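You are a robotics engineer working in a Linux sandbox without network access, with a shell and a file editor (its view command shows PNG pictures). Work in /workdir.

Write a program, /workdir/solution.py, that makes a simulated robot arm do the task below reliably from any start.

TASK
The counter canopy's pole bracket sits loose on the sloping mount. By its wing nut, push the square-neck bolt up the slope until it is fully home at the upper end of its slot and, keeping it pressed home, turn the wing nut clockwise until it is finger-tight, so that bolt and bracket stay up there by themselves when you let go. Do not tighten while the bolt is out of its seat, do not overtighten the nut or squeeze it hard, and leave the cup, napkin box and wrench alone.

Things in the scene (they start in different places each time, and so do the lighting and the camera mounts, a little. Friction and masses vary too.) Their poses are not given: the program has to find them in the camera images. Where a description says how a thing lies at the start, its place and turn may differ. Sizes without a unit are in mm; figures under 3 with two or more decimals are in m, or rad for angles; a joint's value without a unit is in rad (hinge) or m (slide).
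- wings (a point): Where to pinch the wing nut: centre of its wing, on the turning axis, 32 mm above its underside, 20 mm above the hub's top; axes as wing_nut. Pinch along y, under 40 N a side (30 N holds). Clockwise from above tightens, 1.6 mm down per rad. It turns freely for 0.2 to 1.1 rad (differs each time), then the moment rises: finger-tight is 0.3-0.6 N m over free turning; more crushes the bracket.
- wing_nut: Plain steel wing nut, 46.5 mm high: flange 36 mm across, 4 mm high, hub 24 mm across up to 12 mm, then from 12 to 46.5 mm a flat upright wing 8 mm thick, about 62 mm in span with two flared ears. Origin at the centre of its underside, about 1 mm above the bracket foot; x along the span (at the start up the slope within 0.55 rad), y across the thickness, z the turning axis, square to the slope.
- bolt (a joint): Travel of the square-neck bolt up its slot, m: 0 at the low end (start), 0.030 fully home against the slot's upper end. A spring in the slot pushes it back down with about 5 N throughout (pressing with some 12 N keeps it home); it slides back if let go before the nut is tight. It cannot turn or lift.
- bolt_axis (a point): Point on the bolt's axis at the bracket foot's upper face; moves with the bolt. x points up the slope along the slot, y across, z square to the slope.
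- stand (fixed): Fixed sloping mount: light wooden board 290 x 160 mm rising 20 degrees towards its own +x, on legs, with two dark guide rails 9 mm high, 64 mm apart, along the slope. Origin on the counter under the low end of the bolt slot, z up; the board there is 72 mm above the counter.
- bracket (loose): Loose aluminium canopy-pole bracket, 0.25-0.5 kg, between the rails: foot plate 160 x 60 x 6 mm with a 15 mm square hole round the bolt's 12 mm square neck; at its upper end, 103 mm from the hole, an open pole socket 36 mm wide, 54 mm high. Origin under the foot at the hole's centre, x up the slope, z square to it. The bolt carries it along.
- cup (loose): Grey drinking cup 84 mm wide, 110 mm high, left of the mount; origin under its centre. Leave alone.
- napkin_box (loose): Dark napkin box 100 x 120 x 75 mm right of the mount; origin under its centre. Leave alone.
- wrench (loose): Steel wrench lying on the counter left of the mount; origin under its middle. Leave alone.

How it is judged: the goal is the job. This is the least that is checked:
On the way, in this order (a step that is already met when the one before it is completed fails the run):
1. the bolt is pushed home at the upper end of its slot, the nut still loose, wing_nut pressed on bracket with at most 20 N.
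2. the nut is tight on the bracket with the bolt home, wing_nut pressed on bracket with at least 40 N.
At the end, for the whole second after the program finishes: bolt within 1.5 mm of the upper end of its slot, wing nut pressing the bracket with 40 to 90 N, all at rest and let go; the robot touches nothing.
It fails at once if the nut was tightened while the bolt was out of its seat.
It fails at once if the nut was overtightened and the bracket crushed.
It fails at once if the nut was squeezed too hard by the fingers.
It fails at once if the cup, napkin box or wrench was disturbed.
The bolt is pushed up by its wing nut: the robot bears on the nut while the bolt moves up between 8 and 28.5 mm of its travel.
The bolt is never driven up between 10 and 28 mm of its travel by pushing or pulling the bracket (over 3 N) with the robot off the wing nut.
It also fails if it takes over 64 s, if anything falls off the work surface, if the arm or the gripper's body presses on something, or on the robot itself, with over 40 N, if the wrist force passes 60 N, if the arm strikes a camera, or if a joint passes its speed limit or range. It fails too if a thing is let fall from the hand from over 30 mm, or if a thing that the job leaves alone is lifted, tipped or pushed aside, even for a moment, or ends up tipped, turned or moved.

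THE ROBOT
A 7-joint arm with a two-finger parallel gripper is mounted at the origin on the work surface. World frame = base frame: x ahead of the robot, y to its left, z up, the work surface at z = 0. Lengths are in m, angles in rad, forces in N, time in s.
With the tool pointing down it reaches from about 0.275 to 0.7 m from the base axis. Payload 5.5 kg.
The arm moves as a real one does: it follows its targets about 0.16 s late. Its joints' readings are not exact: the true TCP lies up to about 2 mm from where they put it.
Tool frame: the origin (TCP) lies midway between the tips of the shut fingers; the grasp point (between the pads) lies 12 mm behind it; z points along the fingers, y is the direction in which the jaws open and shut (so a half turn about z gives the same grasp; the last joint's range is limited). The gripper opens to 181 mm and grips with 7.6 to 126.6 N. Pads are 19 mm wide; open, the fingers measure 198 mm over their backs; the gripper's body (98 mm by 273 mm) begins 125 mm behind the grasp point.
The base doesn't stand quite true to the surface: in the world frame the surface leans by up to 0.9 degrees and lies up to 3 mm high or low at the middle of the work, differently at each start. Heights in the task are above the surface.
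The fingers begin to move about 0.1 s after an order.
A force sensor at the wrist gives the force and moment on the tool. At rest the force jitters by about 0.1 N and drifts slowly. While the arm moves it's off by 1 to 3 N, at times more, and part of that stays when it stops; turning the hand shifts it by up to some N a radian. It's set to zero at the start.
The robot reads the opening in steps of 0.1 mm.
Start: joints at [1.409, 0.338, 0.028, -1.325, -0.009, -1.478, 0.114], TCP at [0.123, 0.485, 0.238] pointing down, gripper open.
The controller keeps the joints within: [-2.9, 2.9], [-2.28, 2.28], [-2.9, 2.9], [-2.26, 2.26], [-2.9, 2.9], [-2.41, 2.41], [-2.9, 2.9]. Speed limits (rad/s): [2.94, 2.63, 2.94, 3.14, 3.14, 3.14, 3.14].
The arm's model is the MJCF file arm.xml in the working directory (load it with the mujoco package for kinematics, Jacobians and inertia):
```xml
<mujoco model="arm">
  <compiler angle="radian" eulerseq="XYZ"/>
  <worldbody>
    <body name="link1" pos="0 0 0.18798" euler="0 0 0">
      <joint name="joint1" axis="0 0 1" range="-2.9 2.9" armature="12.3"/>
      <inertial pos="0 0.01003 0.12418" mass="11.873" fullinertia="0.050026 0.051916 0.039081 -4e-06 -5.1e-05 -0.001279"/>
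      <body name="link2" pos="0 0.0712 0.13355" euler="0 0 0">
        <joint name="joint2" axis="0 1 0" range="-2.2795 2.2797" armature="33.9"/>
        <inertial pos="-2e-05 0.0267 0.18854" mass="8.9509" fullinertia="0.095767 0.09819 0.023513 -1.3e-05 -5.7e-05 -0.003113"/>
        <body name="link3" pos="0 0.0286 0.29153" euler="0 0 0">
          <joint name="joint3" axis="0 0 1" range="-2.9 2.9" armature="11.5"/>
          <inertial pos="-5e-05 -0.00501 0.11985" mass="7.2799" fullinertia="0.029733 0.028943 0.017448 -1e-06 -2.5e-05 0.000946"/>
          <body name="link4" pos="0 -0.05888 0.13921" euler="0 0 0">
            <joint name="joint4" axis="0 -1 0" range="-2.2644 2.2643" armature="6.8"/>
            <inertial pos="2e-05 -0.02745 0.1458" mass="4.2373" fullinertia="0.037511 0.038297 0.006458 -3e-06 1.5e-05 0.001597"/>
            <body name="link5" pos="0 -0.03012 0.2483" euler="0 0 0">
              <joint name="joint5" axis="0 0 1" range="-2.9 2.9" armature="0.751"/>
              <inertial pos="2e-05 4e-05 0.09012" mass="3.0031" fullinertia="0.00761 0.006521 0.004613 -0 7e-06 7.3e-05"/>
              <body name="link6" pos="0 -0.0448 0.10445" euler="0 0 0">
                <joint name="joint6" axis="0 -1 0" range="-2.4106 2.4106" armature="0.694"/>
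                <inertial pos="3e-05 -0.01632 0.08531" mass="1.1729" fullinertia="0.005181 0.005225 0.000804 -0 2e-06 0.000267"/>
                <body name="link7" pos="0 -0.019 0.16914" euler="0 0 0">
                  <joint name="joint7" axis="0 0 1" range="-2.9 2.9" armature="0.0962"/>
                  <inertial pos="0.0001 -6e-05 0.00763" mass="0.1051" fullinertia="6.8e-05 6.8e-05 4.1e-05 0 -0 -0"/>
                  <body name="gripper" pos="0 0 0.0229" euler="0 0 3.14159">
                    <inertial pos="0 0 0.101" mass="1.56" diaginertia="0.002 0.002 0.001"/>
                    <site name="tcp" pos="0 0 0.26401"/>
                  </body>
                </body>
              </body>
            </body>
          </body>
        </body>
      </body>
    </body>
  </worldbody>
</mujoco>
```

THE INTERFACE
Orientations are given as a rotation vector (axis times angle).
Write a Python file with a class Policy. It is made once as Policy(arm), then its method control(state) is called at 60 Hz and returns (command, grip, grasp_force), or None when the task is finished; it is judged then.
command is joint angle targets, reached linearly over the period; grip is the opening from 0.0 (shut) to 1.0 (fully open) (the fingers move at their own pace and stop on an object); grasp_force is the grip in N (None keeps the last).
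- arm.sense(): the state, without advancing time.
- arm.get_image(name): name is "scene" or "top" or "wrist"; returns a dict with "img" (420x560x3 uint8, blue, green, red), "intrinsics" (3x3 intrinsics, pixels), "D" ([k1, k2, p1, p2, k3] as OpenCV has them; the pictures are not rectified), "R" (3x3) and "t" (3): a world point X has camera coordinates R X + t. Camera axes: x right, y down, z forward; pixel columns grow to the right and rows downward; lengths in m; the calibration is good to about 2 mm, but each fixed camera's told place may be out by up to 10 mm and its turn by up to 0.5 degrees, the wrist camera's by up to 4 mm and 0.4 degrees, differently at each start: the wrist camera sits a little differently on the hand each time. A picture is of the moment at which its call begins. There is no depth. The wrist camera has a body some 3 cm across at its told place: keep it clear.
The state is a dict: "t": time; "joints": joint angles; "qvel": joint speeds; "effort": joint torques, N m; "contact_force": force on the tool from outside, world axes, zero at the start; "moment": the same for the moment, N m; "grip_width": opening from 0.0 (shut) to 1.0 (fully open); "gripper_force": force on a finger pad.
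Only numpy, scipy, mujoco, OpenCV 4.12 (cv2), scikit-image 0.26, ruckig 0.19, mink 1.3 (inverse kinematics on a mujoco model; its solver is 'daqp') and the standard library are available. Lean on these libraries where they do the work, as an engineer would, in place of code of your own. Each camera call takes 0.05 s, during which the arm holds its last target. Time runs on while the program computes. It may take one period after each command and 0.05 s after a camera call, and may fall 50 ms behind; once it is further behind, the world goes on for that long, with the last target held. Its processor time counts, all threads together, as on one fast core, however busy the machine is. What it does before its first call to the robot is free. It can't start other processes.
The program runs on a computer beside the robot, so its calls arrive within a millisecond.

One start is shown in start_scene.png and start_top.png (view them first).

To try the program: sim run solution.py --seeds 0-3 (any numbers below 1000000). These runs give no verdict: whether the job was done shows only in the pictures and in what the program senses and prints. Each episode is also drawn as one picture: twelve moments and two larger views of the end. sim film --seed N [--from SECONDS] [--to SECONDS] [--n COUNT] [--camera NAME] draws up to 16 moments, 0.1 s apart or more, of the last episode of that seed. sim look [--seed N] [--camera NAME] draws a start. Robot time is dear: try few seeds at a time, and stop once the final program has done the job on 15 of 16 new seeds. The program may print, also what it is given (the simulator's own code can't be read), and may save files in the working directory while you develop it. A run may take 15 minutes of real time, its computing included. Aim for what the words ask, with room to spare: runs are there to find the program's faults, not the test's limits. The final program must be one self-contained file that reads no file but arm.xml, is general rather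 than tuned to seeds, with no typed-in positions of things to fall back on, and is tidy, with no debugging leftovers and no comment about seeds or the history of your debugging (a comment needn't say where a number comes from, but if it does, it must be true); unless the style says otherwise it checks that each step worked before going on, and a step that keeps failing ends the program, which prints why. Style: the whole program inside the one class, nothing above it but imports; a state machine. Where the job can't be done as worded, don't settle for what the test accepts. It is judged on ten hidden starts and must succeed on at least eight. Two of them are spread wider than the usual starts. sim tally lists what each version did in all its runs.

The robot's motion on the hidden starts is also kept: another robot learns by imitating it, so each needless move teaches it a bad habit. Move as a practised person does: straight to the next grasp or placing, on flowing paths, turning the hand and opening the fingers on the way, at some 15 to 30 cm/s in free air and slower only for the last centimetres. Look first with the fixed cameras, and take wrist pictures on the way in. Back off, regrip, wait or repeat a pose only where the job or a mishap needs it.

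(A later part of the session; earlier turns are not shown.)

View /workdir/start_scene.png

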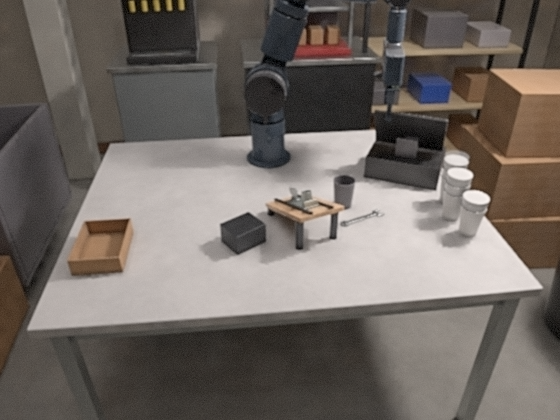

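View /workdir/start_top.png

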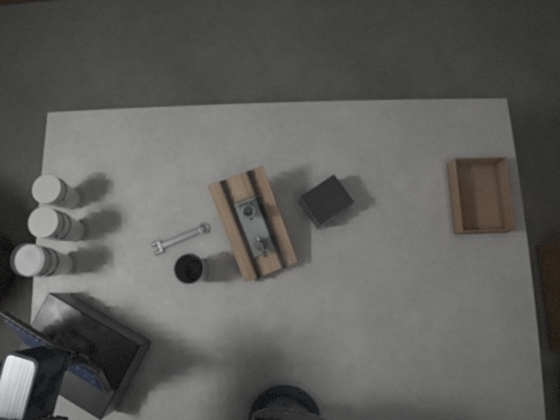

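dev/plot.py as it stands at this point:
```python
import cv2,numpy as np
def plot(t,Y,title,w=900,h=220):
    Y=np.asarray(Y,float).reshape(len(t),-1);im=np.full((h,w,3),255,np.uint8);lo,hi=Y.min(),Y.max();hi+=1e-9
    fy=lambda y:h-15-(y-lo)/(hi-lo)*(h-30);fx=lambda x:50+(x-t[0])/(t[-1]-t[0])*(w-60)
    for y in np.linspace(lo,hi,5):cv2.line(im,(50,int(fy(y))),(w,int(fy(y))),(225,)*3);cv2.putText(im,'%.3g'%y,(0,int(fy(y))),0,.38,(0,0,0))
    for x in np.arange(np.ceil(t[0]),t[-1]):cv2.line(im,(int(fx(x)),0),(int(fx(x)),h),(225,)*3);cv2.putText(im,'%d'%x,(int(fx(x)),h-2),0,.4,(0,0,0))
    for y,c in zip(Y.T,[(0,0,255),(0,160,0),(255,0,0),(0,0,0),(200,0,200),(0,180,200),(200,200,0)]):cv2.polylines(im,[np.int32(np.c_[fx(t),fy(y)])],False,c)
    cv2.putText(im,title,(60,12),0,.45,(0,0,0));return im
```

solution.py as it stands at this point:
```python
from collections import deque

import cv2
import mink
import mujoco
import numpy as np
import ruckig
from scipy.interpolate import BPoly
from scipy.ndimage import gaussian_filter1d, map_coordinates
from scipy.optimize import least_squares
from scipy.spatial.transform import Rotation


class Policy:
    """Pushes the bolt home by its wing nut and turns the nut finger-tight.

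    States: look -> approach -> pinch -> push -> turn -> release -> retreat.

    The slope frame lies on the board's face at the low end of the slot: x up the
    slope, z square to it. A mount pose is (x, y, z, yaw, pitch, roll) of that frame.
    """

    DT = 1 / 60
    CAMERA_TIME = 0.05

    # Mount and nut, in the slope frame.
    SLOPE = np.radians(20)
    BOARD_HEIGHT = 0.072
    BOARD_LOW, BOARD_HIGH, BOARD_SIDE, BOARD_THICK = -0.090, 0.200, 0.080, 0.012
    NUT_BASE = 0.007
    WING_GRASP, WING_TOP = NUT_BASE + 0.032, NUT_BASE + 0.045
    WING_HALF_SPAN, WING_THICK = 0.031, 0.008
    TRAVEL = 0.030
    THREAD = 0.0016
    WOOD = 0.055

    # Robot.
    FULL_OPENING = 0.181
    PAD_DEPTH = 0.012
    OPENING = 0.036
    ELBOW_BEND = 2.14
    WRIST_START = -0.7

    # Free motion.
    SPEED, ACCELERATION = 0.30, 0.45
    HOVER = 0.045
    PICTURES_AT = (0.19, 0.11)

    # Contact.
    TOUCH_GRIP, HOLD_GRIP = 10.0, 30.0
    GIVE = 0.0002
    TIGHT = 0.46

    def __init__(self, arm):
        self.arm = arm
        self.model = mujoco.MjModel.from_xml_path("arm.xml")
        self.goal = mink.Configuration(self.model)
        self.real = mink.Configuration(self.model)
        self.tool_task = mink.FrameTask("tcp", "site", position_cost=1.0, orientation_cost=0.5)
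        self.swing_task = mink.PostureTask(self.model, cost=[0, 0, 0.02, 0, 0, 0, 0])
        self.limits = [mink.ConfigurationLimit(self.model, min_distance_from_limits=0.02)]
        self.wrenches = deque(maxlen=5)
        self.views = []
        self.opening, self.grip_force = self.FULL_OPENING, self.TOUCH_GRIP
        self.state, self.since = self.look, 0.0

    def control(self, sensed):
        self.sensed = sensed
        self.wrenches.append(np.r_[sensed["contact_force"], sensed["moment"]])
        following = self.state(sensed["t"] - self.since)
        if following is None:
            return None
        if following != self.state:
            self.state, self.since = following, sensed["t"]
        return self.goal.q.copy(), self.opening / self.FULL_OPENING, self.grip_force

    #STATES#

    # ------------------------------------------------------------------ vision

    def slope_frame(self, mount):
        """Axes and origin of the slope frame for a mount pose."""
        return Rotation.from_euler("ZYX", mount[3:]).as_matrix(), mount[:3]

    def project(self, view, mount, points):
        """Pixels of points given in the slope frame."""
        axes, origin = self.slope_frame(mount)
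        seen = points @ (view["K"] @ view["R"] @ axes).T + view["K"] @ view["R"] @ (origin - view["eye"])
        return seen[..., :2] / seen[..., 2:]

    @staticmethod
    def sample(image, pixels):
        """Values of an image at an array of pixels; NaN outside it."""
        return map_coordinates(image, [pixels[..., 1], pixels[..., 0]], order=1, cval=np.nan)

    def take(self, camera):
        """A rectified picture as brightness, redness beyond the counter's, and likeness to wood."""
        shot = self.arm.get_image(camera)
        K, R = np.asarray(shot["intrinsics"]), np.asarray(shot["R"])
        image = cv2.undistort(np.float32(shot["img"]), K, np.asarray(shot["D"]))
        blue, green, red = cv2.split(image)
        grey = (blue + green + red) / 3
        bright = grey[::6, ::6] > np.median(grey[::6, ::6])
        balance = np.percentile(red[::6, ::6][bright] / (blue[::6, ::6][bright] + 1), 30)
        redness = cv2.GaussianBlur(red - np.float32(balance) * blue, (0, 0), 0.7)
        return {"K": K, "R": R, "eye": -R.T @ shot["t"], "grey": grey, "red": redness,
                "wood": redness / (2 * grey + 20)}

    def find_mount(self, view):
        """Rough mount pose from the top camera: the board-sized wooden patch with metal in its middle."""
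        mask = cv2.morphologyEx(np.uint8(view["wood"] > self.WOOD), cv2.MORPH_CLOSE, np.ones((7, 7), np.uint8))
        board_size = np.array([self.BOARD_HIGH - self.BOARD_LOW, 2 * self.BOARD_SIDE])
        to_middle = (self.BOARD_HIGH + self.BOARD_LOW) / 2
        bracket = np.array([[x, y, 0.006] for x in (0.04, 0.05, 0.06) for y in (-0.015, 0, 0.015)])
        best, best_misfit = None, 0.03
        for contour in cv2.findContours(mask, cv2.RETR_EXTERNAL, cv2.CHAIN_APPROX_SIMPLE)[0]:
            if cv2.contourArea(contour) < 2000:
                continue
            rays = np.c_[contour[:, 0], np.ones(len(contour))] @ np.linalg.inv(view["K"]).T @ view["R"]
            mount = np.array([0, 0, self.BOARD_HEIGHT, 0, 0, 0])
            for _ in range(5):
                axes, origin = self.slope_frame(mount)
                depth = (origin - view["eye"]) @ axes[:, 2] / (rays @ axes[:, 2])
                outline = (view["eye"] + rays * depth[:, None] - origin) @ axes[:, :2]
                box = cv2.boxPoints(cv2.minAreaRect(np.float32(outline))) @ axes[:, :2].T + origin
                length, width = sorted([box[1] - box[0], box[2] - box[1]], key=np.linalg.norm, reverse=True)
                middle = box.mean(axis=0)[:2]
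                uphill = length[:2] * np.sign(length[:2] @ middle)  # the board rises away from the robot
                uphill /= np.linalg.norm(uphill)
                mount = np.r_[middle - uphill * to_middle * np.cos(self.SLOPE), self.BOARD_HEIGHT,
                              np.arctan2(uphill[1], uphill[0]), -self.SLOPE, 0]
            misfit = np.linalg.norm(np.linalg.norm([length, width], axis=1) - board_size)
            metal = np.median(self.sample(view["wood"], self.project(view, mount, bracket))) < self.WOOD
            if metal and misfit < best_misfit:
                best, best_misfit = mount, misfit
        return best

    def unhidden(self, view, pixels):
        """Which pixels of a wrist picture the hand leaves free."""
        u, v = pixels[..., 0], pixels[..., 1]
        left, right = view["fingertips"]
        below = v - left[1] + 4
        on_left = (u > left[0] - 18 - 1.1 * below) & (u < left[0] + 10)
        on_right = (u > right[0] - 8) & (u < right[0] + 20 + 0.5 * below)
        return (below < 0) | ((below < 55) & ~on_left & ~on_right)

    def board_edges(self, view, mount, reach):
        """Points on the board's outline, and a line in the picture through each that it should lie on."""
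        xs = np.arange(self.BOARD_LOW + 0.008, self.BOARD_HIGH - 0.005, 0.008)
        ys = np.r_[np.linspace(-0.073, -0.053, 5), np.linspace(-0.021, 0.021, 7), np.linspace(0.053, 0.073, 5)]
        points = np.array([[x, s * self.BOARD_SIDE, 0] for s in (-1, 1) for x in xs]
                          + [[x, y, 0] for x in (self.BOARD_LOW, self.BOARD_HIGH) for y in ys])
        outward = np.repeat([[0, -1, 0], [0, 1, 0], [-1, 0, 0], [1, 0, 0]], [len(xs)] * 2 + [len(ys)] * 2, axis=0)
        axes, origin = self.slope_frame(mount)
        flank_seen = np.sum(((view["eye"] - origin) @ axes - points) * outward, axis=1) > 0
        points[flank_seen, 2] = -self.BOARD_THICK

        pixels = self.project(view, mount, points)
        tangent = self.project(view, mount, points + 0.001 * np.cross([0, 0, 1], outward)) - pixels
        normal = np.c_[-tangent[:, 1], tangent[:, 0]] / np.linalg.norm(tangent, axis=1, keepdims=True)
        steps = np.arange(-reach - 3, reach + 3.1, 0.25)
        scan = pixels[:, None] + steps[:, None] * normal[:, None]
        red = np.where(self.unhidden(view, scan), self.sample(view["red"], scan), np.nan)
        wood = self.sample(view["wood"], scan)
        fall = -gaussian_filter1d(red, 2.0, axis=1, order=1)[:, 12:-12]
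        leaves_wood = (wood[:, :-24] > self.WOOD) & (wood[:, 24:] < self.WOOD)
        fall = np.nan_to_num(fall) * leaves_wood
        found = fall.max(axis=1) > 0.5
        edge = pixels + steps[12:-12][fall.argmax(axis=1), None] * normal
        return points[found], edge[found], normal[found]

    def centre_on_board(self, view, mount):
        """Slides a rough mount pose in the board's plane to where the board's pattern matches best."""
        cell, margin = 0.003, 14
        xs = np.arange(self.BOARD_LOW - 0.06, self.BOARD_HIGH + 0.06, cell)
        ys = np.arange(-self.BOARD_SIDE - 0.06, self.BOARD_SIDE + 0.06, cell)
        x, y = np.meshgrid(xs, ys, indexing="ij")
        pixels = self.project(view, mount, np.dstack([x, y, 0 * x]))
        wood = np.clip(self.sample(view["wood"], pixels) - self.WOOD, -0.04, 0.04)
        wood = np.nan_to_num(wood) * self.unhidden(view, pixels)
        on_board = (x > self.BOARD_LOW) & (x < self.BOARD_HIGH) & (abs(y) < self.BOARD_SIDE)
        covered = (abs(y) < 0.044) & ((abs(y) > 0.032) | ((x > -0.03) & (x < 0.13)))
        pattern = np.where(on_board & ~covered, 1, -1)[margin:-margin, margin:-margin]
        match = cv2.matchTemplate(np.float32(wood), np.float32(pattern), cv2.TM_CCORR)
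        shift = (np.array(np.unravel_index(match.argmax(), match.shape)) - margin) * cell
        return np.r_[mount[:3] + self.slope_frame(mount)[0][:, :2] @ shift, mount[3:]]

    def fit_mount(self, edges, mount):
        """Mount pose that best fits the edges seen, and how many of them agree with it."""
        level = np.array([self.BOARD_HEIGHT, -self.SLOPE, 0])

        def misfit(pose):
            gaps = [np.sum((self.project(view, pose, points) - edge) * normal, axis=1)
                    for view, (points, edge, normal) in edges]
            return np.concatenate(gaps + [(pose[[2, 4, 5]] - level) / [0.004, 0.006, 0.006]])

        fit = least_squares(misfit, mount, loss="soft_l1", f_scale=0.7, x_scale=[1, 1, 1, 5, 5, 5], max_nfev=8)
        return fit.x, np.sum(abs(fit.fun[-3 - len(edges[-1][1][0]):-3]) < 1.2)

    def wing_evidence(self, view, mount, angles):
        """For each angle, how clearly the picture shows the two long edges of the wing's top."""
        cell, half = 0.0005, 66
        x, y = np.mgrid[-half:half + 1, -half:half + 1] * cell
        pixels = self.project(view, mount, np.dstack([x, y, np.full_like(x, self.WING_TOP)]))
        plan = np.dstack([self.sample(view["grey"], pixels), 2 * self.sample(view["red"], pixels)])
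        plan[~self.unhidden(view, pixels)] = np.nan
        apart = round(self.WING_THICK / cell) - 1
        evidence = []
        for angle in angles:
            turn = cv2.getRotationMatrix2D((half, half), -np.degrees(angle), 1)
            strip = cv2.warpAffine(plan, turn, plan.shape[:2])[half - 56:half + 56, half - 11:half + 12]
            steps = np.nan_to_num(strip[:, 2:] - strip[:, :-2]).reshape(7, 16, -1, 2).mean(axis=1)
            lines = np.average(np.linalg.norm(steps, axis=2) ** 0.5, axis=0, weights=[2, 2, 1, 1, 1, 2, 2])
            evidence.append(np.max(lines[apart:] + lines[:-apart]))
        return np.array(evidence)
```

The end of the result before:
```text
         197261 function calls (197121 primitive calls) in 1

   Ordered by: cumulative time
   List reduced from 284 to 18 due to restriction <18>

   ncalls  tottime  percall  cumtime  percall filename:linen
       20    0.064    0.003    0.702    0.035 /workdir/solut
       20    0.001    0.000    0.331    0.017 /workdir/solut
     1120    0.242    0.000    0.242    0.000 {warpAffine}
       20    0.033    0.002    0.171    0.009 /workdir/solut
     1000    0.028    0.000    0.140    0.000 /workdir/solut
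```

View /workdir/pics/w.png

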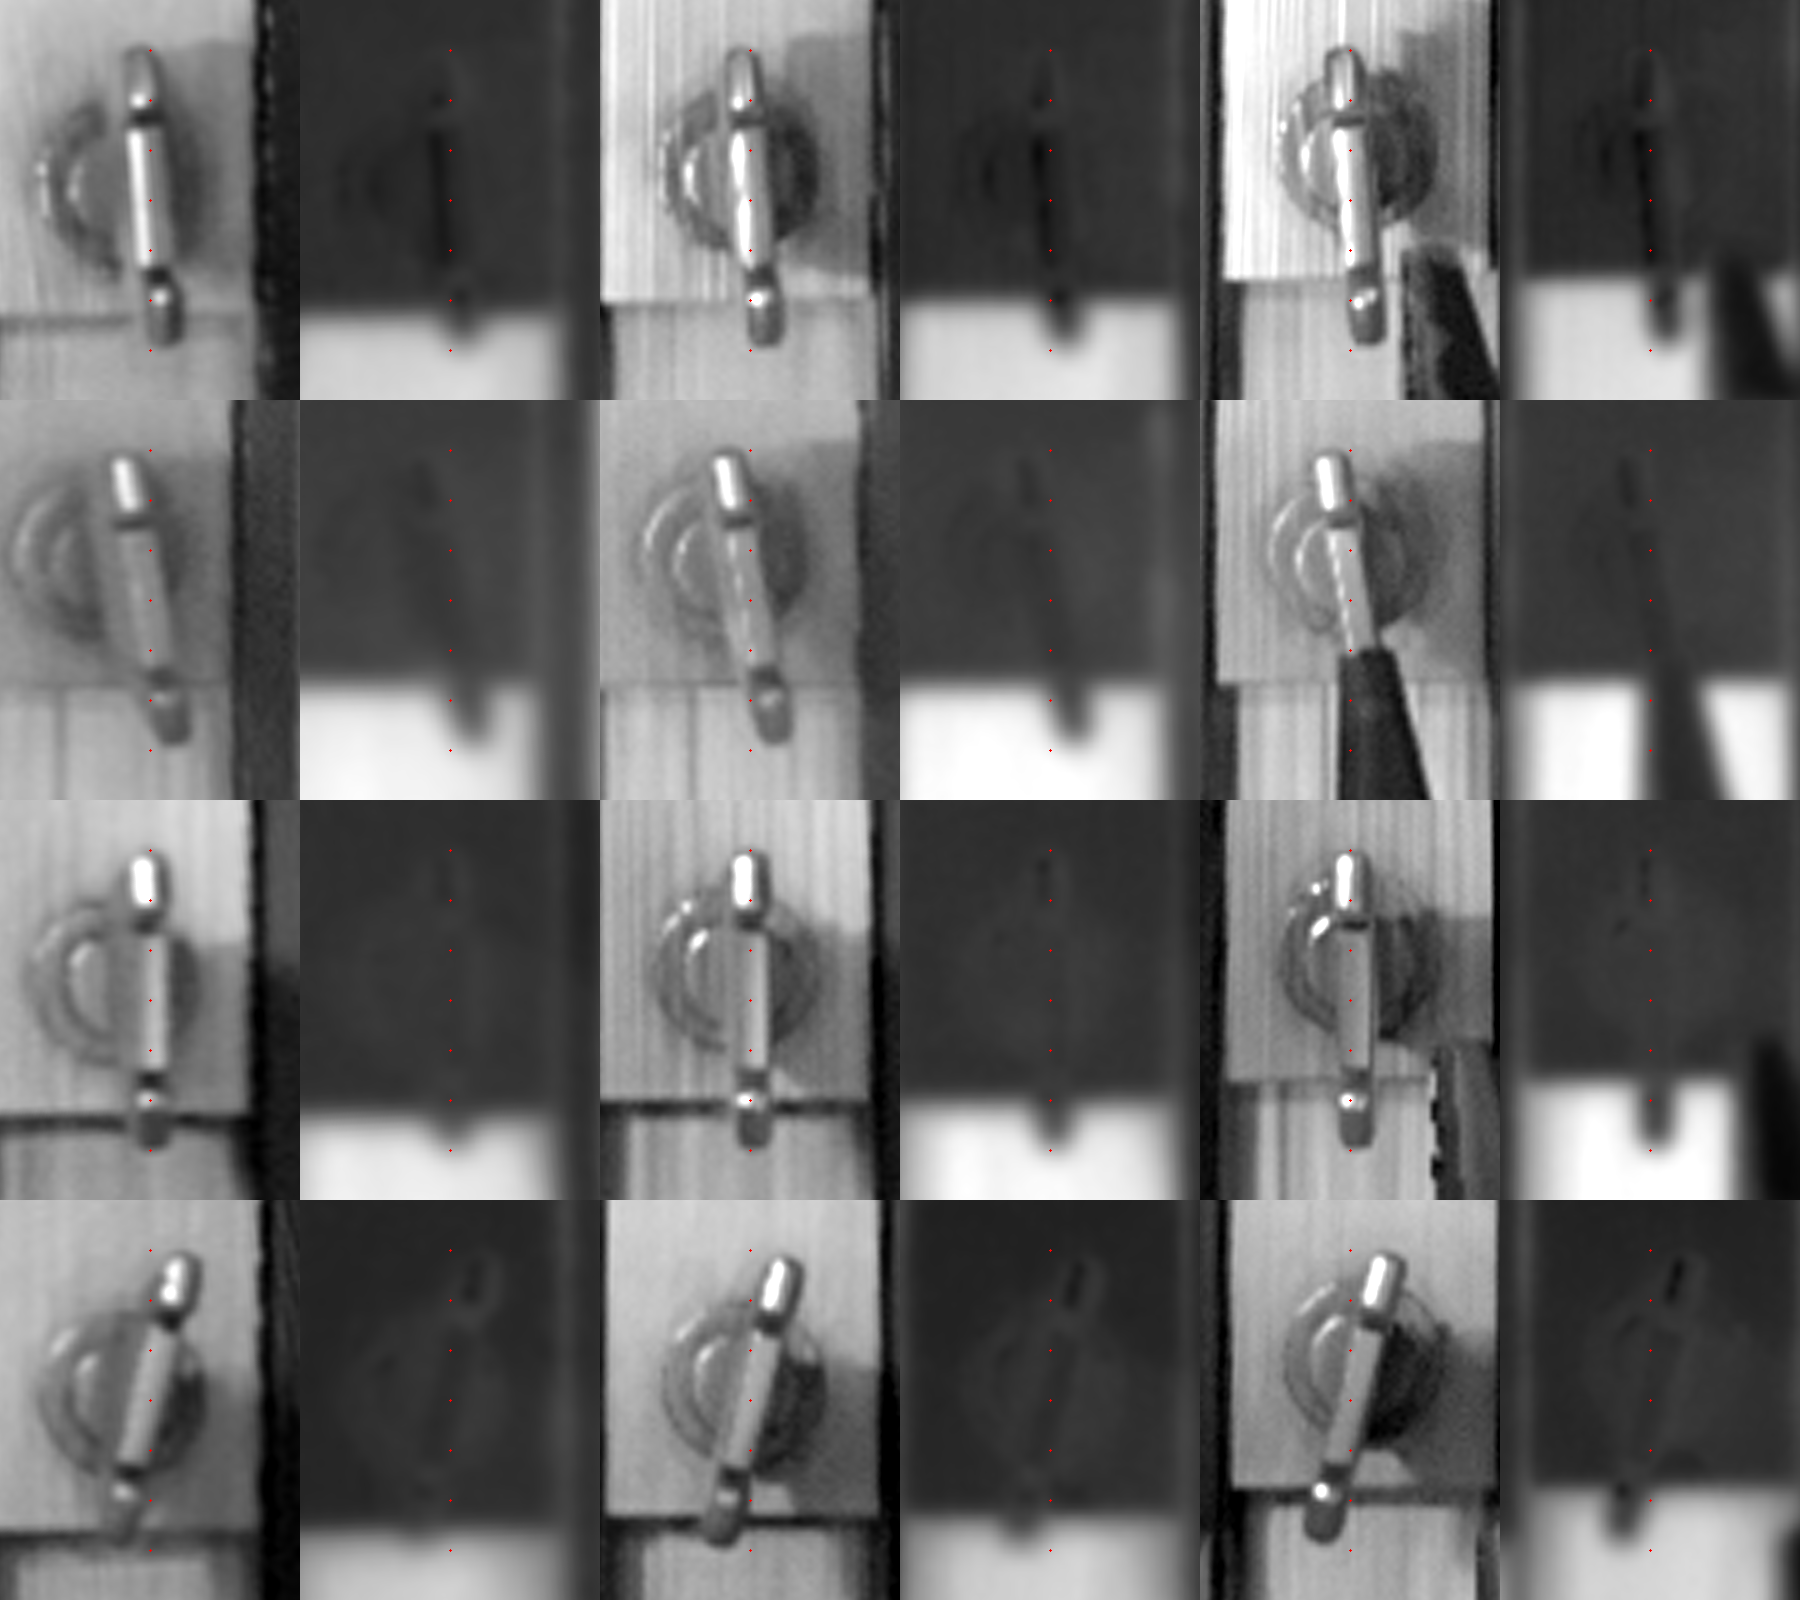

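```bash
cd /workdir; python - <<'E'
s=open('solution.py').read()
a=s.index('    def wing_evidence')
s=s[:a]+'''    def wing_evidence(self, view, mount, angles):
        """For each angle, how clearly the picture shows the wing's sides, its tips and the notches by its ears."""
        cell, half = 0.0005, 66
        x, y = np.mgrid[-half:half + 1, -half:half + 1] * cell
        pixels = self.project(view, mount, np.dstack([x, y, np.full_like(x, self.WING_TOP)]))
        plan = np.where(self.unhidden(view, pixels), self.sample(view["grey"], pixels), np.nan)
        slope_x, slope_y = np.gradient(plan)
        sides = [(x, s * 0.0037) for x in np.linspace(-0.028, 0.028, 29) for s in (-1, 1)]
        ends = [(s * x, y) for x in (0.0140, 0.0175, 0.0295) for y in np.linspace(-0.003, 0.003, 7) for s in (-1, 1)]
        cos, sin = np.cos(angles)[:, None], np.sin(angles)[:, None]
        evidence = 0
        for outline, sign in ((sides, 1), (ends, -1)):
            x, y = np.transpose(outline) / cell
            spots = np.dstack([x * sin + y * cos, x * cos - y * sin]) + half
            gx, gy = self.sample(slope_x, spots), self.sample(slope_y, spots)
            across, along = abs(gy * cos - gx * sin), abs(gx * cos + gy * sin)
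            square_on, sideways = (across, along) if sign > 0 else (along, across)
            evidence = evidence + np.nan_to_num(np.sqrt(square_on) - 0.5 * np.sqrt(sideways)).mean(axis=1)
        return gaussian_filter1d(evidence, 0.03 / (angles[1] - angles[0]))
'''
s=s.replace('max_nfev=8','max_nfev=5')
open('solution.py','w').write(s)
E
sed -i '/^from scipy.optimize/,$d; s/.701,.025/.701,.01/' dev/v.py
OMP_NUM_THREADS=1 python dev/v.py | tail -28
```

View /workdir/pics/w.png

```text
[ 0.463  -0.0308  0.072  -0.1766 -0.3491  0.    ]
   [ 0.4517 -0.0303  0.0689 -0.1687 -0.3471  0.0009] 86 86 0.090 [0.0066 0.0032 0.0194 0.0083]
   [ 0.452  -0.0303  0.0696 -0.1697 -0.347   0.0005] 84 85 0.110 [0.0131 0.0047 0.0247 0.005 ]
   [ 0.4519 -0.0306  0.07   -0.1707 -0.3464  0.0031] 99 99 0.110 [0.009  0.0032 0.0165 0.0051]
   [ 0.4522 -0.031   0.0706 -0.1715 -0.3472  0.0037] 90 90 0.130 [0.0077 0.003  0.0169 0.0048]
   [ 0.4524 -0.0315  0.0711 -0.1728 -0.3473  0.0026] 79 79 0.120 [0.0082 0.0029 0.023  0.008 ]
   [ 0.4524 -0.0318  0.0715 -0.1729 -0.3463  0.0025] 78 78 0.140 [0.0076 0.0032 0.0179 0.0046]
[ 0.4953  0.1164  0.072   0.7169 -0.3491  0.    ]
   [ 0.5015  0.1054  0.0678  0.7185 -0.343   0.005 ] 93 93 0.180 [0.0075 0.0034 0.017  0.0049]
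   [ 0.5015  0.1052  0.068   0.7185 -0.3465  0.0022] 93 93 0.170 [0.006  0.0031 0.0156 0.0049]
   [ 0.5017  0.1049  0.0686  0.7172 -0.3446  0.0028] 98 98 0.160 [0.0062 0.0031 0.0156 0.005 ]
   [ 0.5019  0.1045  0.0688  0.7175 -0.346   0.0027] 89 89 0.170 [0.0061 0.0031 0.016  0.0056]
   [ 0.5019  0.1041  0.0688  0.716  -0.3451  0.0015] 79 79 0.120 [0.0061 0.003  0.0155 0.0049]
   [ 0.5019  0.1038  0.0688  0.7156 -0.3452  0.004 ] 78 78 0.120 [0.0072 0.003  0.0148 0.005 ]
[ 0.528   0.0149  0.072   0.0865 -0.3491  0.    ]
   [ 0.518   0.0115  0.0651  0.0876 -0.3479  0.0019] 99 99 0.000 [0.007  0.0031 0.0156 0.005 ]
   [ 0.518   0.0117  0.0652  0.0883 -0.3485  0.0027] 100 100 0.000 [0.0074 0.0031 0.0159 0.005 ]
   [ 0.5184  0.0118  0.0654  0.0883 -0.349   0.0027] 99 99 0.000 [0.0073 0.0031 0.0154 0.005 ]
   [ 0.5187  0.0116  0.0656  0.0874 -0.3487  0.0031] 90 90 -0.010 [0.0063 0.0031 0.0159 0.0053]
   [ 0.5187  0.0117  0.0661  0.0873 -0.349   0.0022] 80 80 0.040 [0.0064 0.0033 0.0176 0.0052]
   [ 0.5187  0.0117  0.0661  0.0874 -0.3501  0.0012] 78 78 0.040 [0.0063 0.0033 0.0163 0.0051]
[ 0.6172 -0.1165  0.072  -0.1483 -0.3491  0.    ]
   [ 0.6175 -0.1087  0.0663 -0.1473 -0.3487  0.0007] 78 79 -0.260 [0.0053 0.0031 0.0161 0.0054]
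   [ 0.618  -0.1091  0.0676 -0.1458 -0.3498  0.0006] 80 80 -0.250 [0.0059 0.0029 0.0155 0.0048]
   [ 0.6184 -0.1095  0.0678 -0.1464 -0.3502 -0.0006] 76 77 -0.270 [0.0069 0.004  0.0243 0.0068]
   [ 0.618  -0.1099  0.0685 -0.1462 -0.3516  0.0005] 74 74 -0.250 [0.0079 0.0041 0.0222 0.0068]
   [ 0.6175 -0.1104  0.0686 -0.1465 -0.3526  0.    ] 73 73 -0.260 [0.0074 0.0033 0.0237 0.0057]
   [ 0.6264 -0.112   0.072  -0.1461 -0.3544 -0.    ] 65 65 0.180 [0.0072 0.0031 0.0164 0.0049]
```

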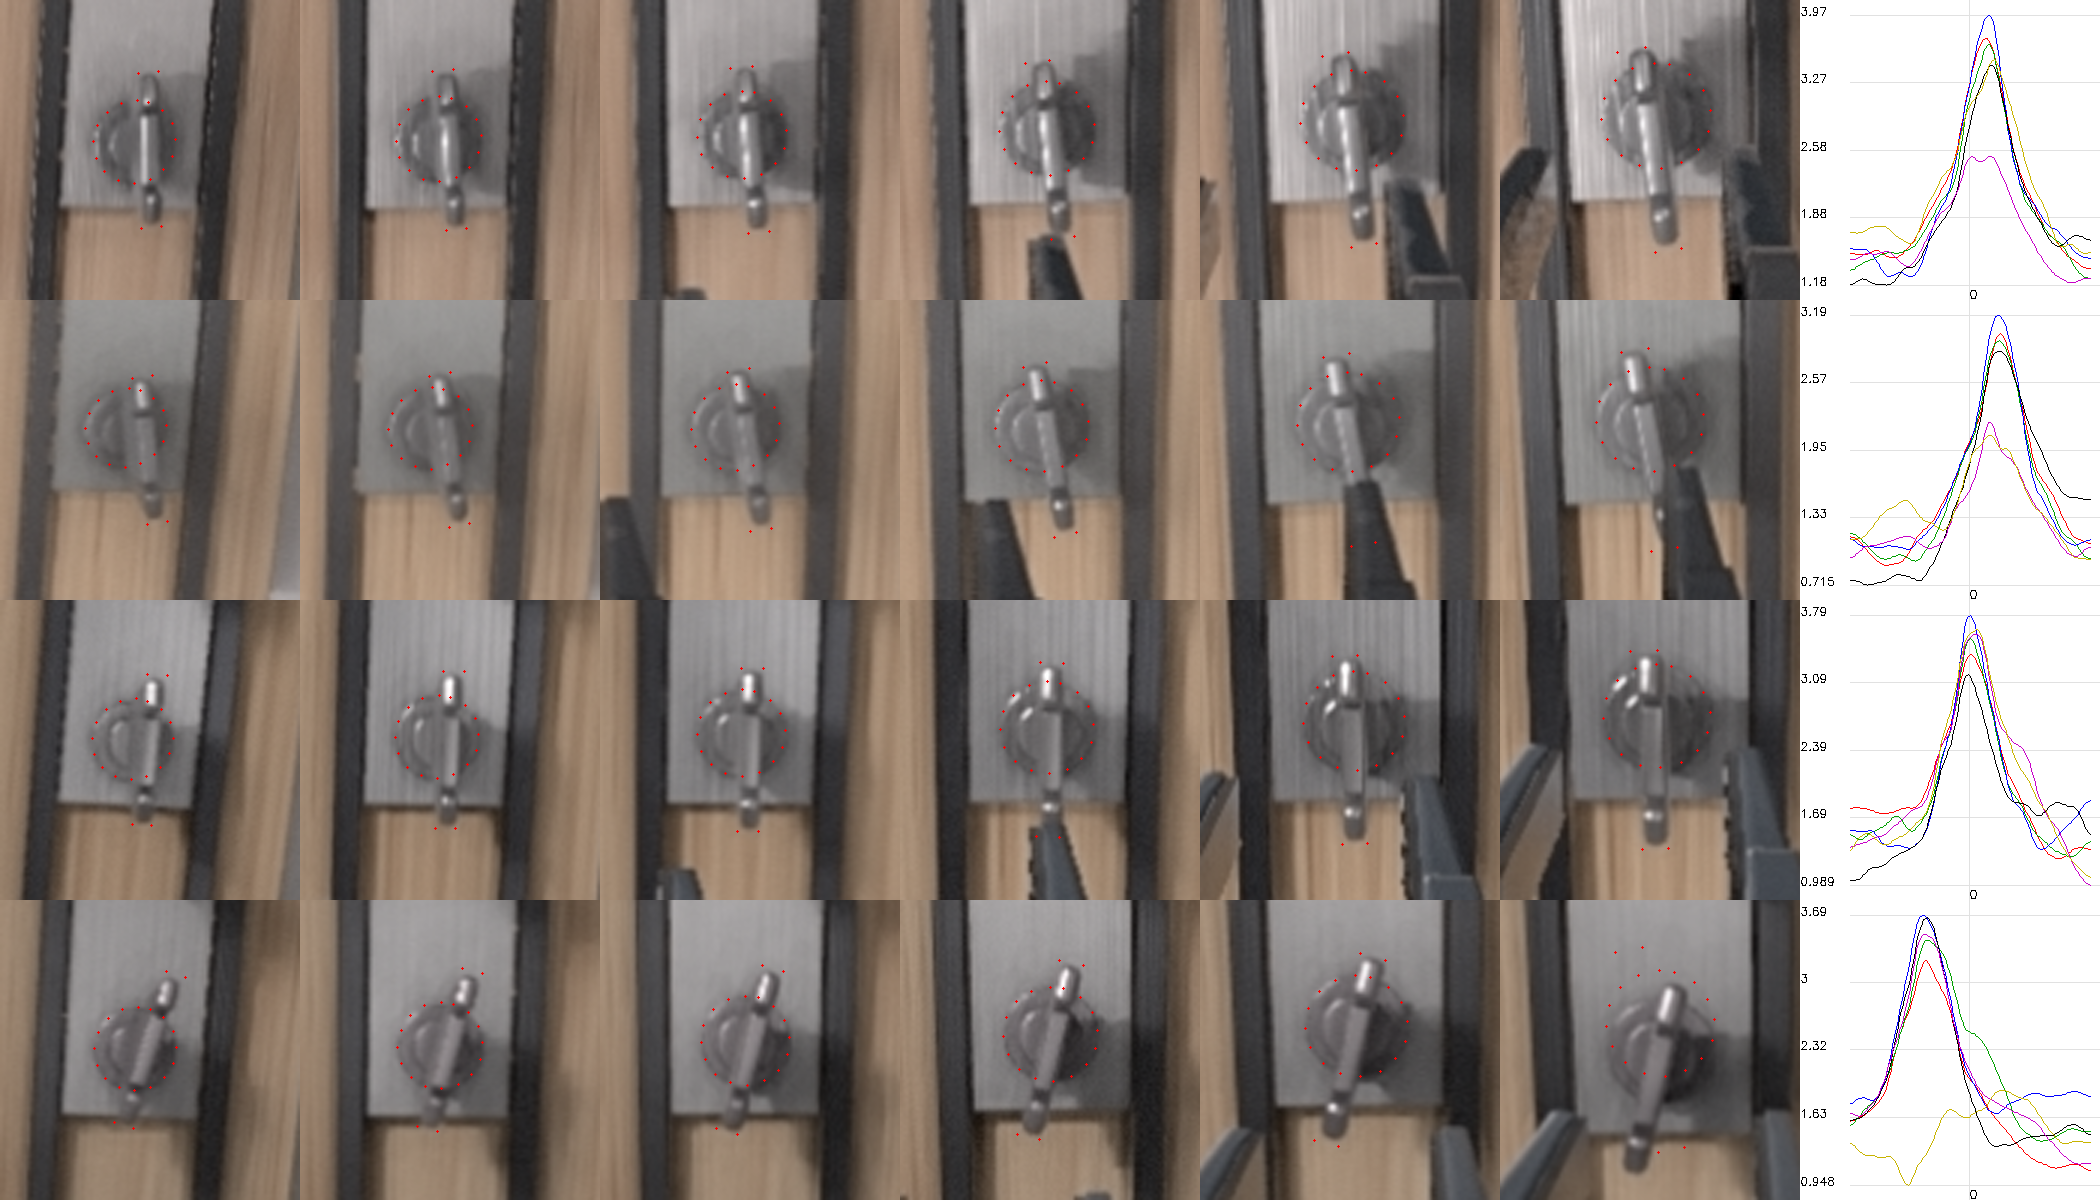

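```bash
cd /workdir; python - <<'E'
s=open('solution.py').read()
s=s.replace('    #STATES#\n','''    # ------------------------------------------------------------------ states
    # Each gets the time spent in it and returns the next state, or None to end.

    def look(self, elapsed):
        """Finds the mount with the top camera and plans the way in."""
        self.goal.update(self.sensed["joints"])
        self.mount = self.find_mount(self.take("top"))
        if self.mount is None:
            return self.look if elapsed < 0.5 else self.give_up("the top camera does not show the mount")
        self.spot, self.angle = np.array([0, 0, self.WING_GRASP]), 0.0
        if not self.choose_posture():
            return self.give_up("the wing nut is out of reach")
        self.plan_path()
        return self.approach

    def approach(self, elapsed):
        """Swings over and down the nut's axis, correcting the aim from wrist pictures on the way."""
        self.opening = self.OPENING
        left = self.path_length - self.glide(self.sensed["t"])[0]
        if self.shutter:
            self.shutter = False
            self.refine_aim()
        elif self.sightings < len(self.PICTURES_AT) and left < self.PICTURES_AT[self.sightings]:
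            if self.misses > 5:
                return self.give_up("the wrist camera does not show the board and the wing nut clearly")
            self.shutter = self.sensed["t"] > self.last_picture + 0.15
        # The target is held during a picture, so it is sent ahead by half of that time.
        self.follow_path(self.sensed["t"] + self.DT + self.shutter * self.CAMERA_TIME / 2)
        if self.force_in_air() > 15:
            return self.give_up("the hand met something on the way to the nut")
        arrived = self.sightings == len(self.PICTURES_AT) and self.sensed["t"] > self.glide_end + 0.1
        return self.pinch if arrived else self.approach

    def pinch(self, elapsed):
        """Closes gently on the wing, letting the hand centre itself, then firms up the grip."""
        self.opening = max(self.OPENING - 0.07 * elapsed, 0.0)
        if elapsed < 0.3:
            self.tare = np.mean(self.wrenches, axis=0)
            return self.pinch
        force, _ = self.load()
        self.shift(self.GIVE * force)
        if self.sensed["grip_width"] * self.FULL_OPENING < self.WING_THICK + 0.0015:
            self.grip_force = min(self.grip_force + 60 * self.DT, self.HOLD_GRIP)
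        if elapsed > 1.8:
            self.grasped_at = self.grasp_point()
            return self.push
        return self.pinch

    def push(self, elapsed):
        """Slides the bolt up its slot until it is pressed against the upper end."""
        force, _ = self.load()
        speed = self.GIVE * (force + [13, 0, 0])
        ahead = self.spot[0] - self.grasped_at[0]
        if ahead < 0.028:
            speed[0] = min(0.1 * elapsed, 0.02, 0.004 + 3 * (0.028 - ahead))
        elif -force[0] < 11:
            speed[0] = 0.002
        self.shift(speed)
        if elapsed > 5:
            self.start_angle = self.angle
            self.moments = []
            return self.turn
        return self.push

    def turn(self, elapsed):
        """Turns the nut clockwise, pressing the bolt home, until it is finger-tight."""
        force, moment = self.load()
        rate = min(0.25, elapsed)
        if elapsed < 0.6:
            self.free = moment
        elif moment - self.free > 0.15:
            rate = 0.1
        self.angle -= rate * self.DT
        self.shift(self.GIVE * (force + [13, 0, 0]) - [0, 0, self.THREAD * rate])
        if moment - self.free > 0.42 or elapsed > 9:
            return self.release
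        return self.turn

    def release(self, elapsed):
        if elapsed > 0.7:
            self.opening = self.OPENING
        if elapsed > 1.2:
            self.start_glide(np.zeros(1), [0.08], [0.2], [0.6])
            self.lift_from = self.spot[2]
            return self.retreat
        return self.release

    def retreat(self, elapsed):
        self.spot[2] = self.lift_from + self.glide(self.sensed["t"] + self.DT)[0]
        self.reach(*self.hand_pose())
        return self.retreat if self.sensed["t"] < self.glide_end + 0.3 else None

    @staticmethod
    def give_up(reason):
        print("Stopped:", reason)

    # ------------------------------------------------------------------ motion

    def hand_pose(self):
        """TCP position and turn that put the pads at self.spot with the wing at self.angle."""
        axes, origin = self.slope_frame(self.mount)
        turn = Rotation.from_matrix(axes) * Rotation.from_euler("ZX", [self.angle + self.half_turn, np.pi])
        return origin + axes @ (self.spot - [0, 0, self.PAD_DEPTH]), turn

    def reach(self, position, turn, configuration=None, steps=2):
        """Moves a configuration (the commanded one by default) to a TCP pose; returns what is left of the gap."""
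        configuration = configuration or self.goal
        self.tool_task.set_target(mink.SE3(np.r_[turn.as_quat(scalar_first=True), position]))
        for _ in range(steps):
            self.swing_task.set_target(np.r_[0, 0, self.swing, 0, 0, 0, 0])
            step = mink.solve_ik(configuration, [self.tool_task, self.swing_task], 1.0, "daqp",
                                 damping=1e-6, limits=self.limits)
            configuration.integrate_inplace(step / max(1.0, 2 * abs(step).max()), 1.0)
        return np.linalg.norm(self.tool_task.compute_error(configuration))

    def choose_posture(self):
        """Picks the elbow's swing and the way round for the hand that leave the joints room for the job."""
        bearing = np.arctan2(self.mount[1], self.mount[0])
        trial = mink.Configuration(self.model, np.array([bearing, 0.2, 0, -1.8, 0, -0.8, 0]))
        self.half_turn = 0.0
        for self.swing in np.arange(0, -1.3, -0.1):
            gap = self.reach(*self.hand_pose(), trial, steps=4 if self.swing else 12)
            if gap < 1e-3 and abs(trial.q[3]) < self.ELBOW_BEND:
                break
        if trial.q[6] > self.WRIST_START + np.pi / 2:
            self.half_turn = np.pi
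        return gap < 1e-3

    def plan_path(self):
        """An arc that leaves upwards and comes down along the nut's axis."""
        start = self.goal.get_transform_frame_to_world("tcp", "site")
        self.first_turn = Rotation.from_matrix(start.rotation().as_matrix())
        self.rough_position, self.rough_turn = self.hand_pose()
        self.swings = self.goal.q[2], self.swing
        axis = self.slope_frame(self.mount)[0][:, 2]
        handles = [start.translation(), start.translation() + [0, 0, 0.22]]
        handles += [self.rough_position + height * axis for height in (0.26, 0.14, 0)]
        self.path = BPoly(np.array(handles)[:, None], [0, 1])
        self.path_knots = np.linspace(0, 1, 400)
        self.path_marks = np.r_[0, np.cumsum(np.linalg.norm(np.diff(self.path(self.path_knots), axis=0), axis=1))]
        self.path_length = self.path_marks[-1]
        self.sightings, self.misses, self.shutter, self.last_picture = 0, 0, False, 0.0
        self.evidence = 0
        self.aim(np.zeros(7))

    def aim(self, start=None):
        """Heads for the present estimate of the grasp, stopping short until the wrist camera has confirmed it."""
        position, turn = self.hand_pose()
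        distance = self.path_length - self.STOP_SHORT[self.sightings]
        target = np.r_[distance, position - self.rough_position, (turn * self.rough_turn.inv()).as_rotvec()]
        self.start_glide(start, target, [self.SPEED] + [0.08] * 3 + [1.2] * 3,
                         [self.ACCELERATION] + [0.3] * 3 + [4.0] * 3)

    def follow_path(self, time):
        glide = self.glide(time)
        position = self.path(np.interp(glide[0], self.path_marks, self.path_knots)) + glide[1:4]
        share = np.clip((glide[0] - 0.05) / (self.path_length - 0.18), 0, 1)
        share = share ** 2 * (3 - 2 * share)
        turn = Rotation.from_rotvec(share * (self.rough_turn * self.first_turn.inv()).as_rotvec()) * self.first_turn
        self.swing = np.interp(share, [0, 1], self.swings)
        self.reach(position, Rotation.from_rotvec(glide[4:]) * turn)

    def start_glide(self, start, target, speeds, accelerations):
        """Starts a jerk-limited move from rest at start, or from the move under way if start is None."""
        now, count = self.arm.sense()["t"], len(target)
        move = ruckig.InputParameter(count)
        if start is None:
            state = self.trajectory.at_time(now - self.glide_start)
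            move.current_position, move.current_velocity, move.current_acceleration = state
        else:
            move.current_position = list(start)
        move.target_position = list(target)
        move.max_velocity, move.max_acceleration = speeds, accelerations
        move.max_jerk = [6 * a for a in accelerations]
        move.synchronization = ruckig.Synchronization.No
        self.trajectory = ruckig.Trajectory(count)
        ruckig.Ruckig(count).calculate(move, self.trajectory)
        self.glide_start, self.glide_end = now, now + self.trajectory.duration

    def glide(self, time):
        return np.array(self.trajectory.at_time(max(time - self.glide_start, 0))[0])

    def shift(self, speed):
        """Moves the pads for one period at a velocity in the slope frame."""
        self.spot = self.spot + speed * self.DT
        self.reach(*self.hand_pose())

    # ------------------------------------------------------------------ touch

    def tcp(self):
        self.real.update(self.sensed["joints"])
        return self.real.get_transform_frame_to_world("tcp", "site")

    def grasp_point(self):
        """Where the pads are, in the slope frame."""
        axes, origin = self.slope_frame(self.mount)
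        return (self.tcp().apply(np.array([0, 0, -self.PAD_DEPTH])) - origin) @ axes

    def force_in_air(self):
        return np.linalg.norm(np.mean(self.wrenches, axis=0)[:3])

    def load(self):
        """Force on the hand in the slope frame, and the moment with which the nut resists tightening."""
        axes, _ = self.slope_frame(self.mount)
        wrench = np.mean(self.wrenches, axis=0) - self.tare
        return wrench[:3] @ axes, wrench[3:] @ axes[:, 2]
''')
s=s.replace('    def unhidden(','''    def refine_aim(self):
        """Takes a wrist picture and, if it is clear, updates the mount pose, the wing's angle and the move."""
        view = self.take_wrist()
        mount = self.mount
        if self.sightings == 0:
            mount = self.centre_on_board(view, mount)
            mount, _ = self.fit_mount(view, mount, reach=7)
        mount, agreeing = self.fit_mount(view, mount, reach=4)
        angles = np.arange(-0.8, 0.8, 0.01)
        evidence = self.wing_evidence(view, mount, angles)
        self.note(mount, agreeing, angles[evidence.argmax()], evidence.max() / np.median(evidence))
        if agreeing < 40 or evidence.max() < 1.3 * np.median(evidence):
            self.misses += 1
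            return
        self.sightings += 1
        self.evidence = self.evidence + evidence
        self.mount, self.angle = mount, angles[self.evidence.argmax()]
        self.aim()

    def take_wrist(self):
        """A wrist picture, with the pixels of the fingertips."""
        self.last_picture = self.sensed["t"]
        view = self.take("wrist")
        half_gap = self.sensed["grip_width"] * self.FULL_OPENING / 2
        tips = [self.tcp().apply(np.array([0.0095, side * half_gap, 0])) for side in (-1, 1)]
        view["fingertips"] = self.project(view, np.zeros(6), np.array(tips))
        return view

    def unhidden(''')
a=s.index('    def fit_mount');b=s.index('    def wing_evidence')
s=s[:a]+'''    def fit_mount(self, view, mount, reach):
        """Mount pose that best fits the board's edges in a picture, and how many edge points agree with it."""
        points, edge, normal = self.board_edges(view, mount, reach)
        expected = np.r_[mount[:2], self.BOARD_HEIGHT, mount[3], -self.SLOPE, 0]
        spread = np.array([0.004, 0.004, 0.004, 0.05, 0.006, 0.006])

        def misfit(pose):
            gaps = np.sum((self.project(view, pose, points) - edge) * normal, axis=1)
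            return np.r_[gaps, (pose - expected) / spread]

        fit = least_squares(misfit, mount, loss="soft_l1", f_scale=0.7, x_scale=[1, 1, 1, 5, 5, 5], max_nfev=5)
        return fit.x, np.sum(abs(fit.fun[:-6]) < 1.2)

'''+s[b:]
s=s.replace('    HOVER = 0.045\n','').replace('    PICTURES_AT = (0.19, 0.11)\n','    PICTURES_AT = (0.21, 0.12)\n    STOP_SHORT = (0.10, 0.055, 0.0)\n').replace("        self.views = []\n","")
open('solution.py','w').write(s)
E
cat > dev/tail.py <<'E'

import pickle, time
Base=Policy
class Tap:
    def __init__(s,arm): s.arm=arm; s.pics=[]
    def sense(s): return s.arm.sense()
    def get_image(s,n):
        c=s.arm.get_image(n); s.pics.append((n,s.st,c)); return c
class Policy(Base):
    def __init__(s,arm):
        super().__init__(Tap(arm)); s.log=[]
    def note(s,*a): print('  t=%.2f'%s.sensed['t'],*[np.round(x,4) for x in a])
    def control(s,st):
        s.arm.st=st; name=s.state.__name__
        c=super().control(st)
        r=dict(st,name=name,cmd=c)
        if getattr(s,'mount',None) is not None:
            r.update(spot=s.spot.copy(),angle=s.angle,gp=s.grasp_point(),mount=s.mount.copy())
            if hasattr(s,'tare'): r['F'],r['M']=s.load()
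        s.log.append(r)
        if c is None or s.state.__name__!=name: print('%.2f'%st['t'],name,'ends',np.round(r.get('gp',0)*1e3,1),'ang %.2f'%r.get('angle',0),np.round(r.get('F',0),1),np.round(r.get('M',0),3))
        if c is None:
            print('swing',s.swing,'flip',s.half_turn,'file',int(s.log[2]['mount'][0]*1e4))
            pickle.dump(dict(log=s.log,pics=s.arm.pics),open('data/run_%d.pkl'%(s.log[2]['mount'][0]*1e4),'wb'))
        return c
E
cat > dev/go.sh <<'E'
mkdir -p data/old; mv data/run_* data/old 2>/dev/null
cat solution.py dev/tail.py > dev/logged.py; sim run dev/logged.py --seeds $1
E
cat > dev/p.py <<'E'
import pickle,glob,cv2,numpy as np,sys
from plot import plot
rows=[]
for f in (sorted(glob.glob('data/run_*')) if len(sys.argv)<2 else ['data/run_%s.pkl'%x for x in sys.argv[1:]]):
    L=[r for r in pickle.load(open(f,'rb'))['log'] if 'F' in r and r['name']!='retreat'];g=lambda k:np.array([r[k] for r in L]);t=g('t')
    W=500
    rows.append(np.hstack([plot(t,g('F'),f+' F',W),plot(t,np.c_[g('M'),(g('angle')[0]-g('angle'))/3],'M, angle/3',W),plot(t,np.c_[g('gripper_force'),np.minimum(g('grip_width')*181,14)],'grip N, mm',W),plot(t,np.clip(np.c_[g('gp')-g('gp')[0]-np.outer(g('gp')[:,0]>.02,[.03,0,0]),g('spot')-g('gp')]*1e3,-4,4),'pos rgb; cmd-pos',W)]))
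cv2.imwrite('pics/p.png',np.vstack(rows))
E
sh dev/go.sh 0-1; python dev/p.py
```

View /workdir/pics/p.png

```text
seed 0: ran (21.22 s)
  peaks (forces smoothed over 0.04 s; joint_speed as a share of its limit): {'wrist_N': 19.2, 'joint_speed': 0.35}
  printed:
    0.00 look ends [-338.7  447.4  312.7] ang 0.00 0 0
      t=2.42 [ 0.4516 -0.0306  0.0692 -0.1686 -0.347   0.0016] 99 0.1 1.9762
      t=2.77 [ 0.4522 -0.0312  0.0702 -0.1708 -0.348   0.0041] 89 0.11 2.1466
    3.78 approach ends [ 2.2  1.8 41.2] ang 0.11 0 0
    5.58 pinch ends [ 0.2 -0.8 39.1] ang 0.11 [3.2 0.9 5.3] -0.015
    10.60 push ends [27.5 -0.8 39.2] ang 0.11 [-8.3  0.  -0. ] -0.02
    17.48 turn ends [33.5  3.6 37.7] ang -1.22 [-12.    0.8   2.6] 0.454
    18.70 release ends [39.6  7.7 39.6] ang -1.22 [-0.5 -0.9 -0.4] -0.01
    19.92 retreat ends [ 39.9   8.  119.4] ang -1.22 [-0.4 -1.1 -0.3] -0.005
    swing -0.5 flip 0.0 file 4629
seed 1: ran (20.38 s)
  peaks (forces smoothed over 0.04 s; joint_speed as a share of its limit): {'wrist_N': 25.21, 'joint_speed': 0.33}
  printed:
    0.00 look ends [ 24.3 522.  180.6] ang 0.00 0 0
      t=2.23 [ 0.5017  0.1057  0.068   0.7175 -0.3431  0.0029] 93 0.17 2.386
      t=2.57 [ 0.502   0.1047  0.0681  0.7172 -0.3465  0.0019] 84 0.21 2.1271
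    3.58 approach ends [ 1.4 -0.8 41.2] ang 0.19 0 0
    5.38 pinch ends [ 0.6 -2.9 39.3] ang 0.19 [ 8.2 -8.8  2. ] -0.03
    10.40 push ends [29.3 -3.3 39.1] ang 0.19 [-8.7 -0.2 -0. ] 0.035
    16.67 turn ends [31.8 -2.2 37.5] ang -1.09 [-16.1   1.6  11.3] 0.471
    17.87 release ends [37.7 -6.1 39.7] ang -1.09 [-0.1  0.5  0.4] -0.005
    19.08 retreat ends [ 38.2  -5.4 119.3] ang -1.09 [-0.5  0.2  0.4] -0.015
    swing 0.0 flip 0.0 file 4953
seed 0 drawn, picture: /workdir/pics/film_14_0.png
seed 1 drawn, picture: /workdir/pics/film_14_1.png
2 run
```

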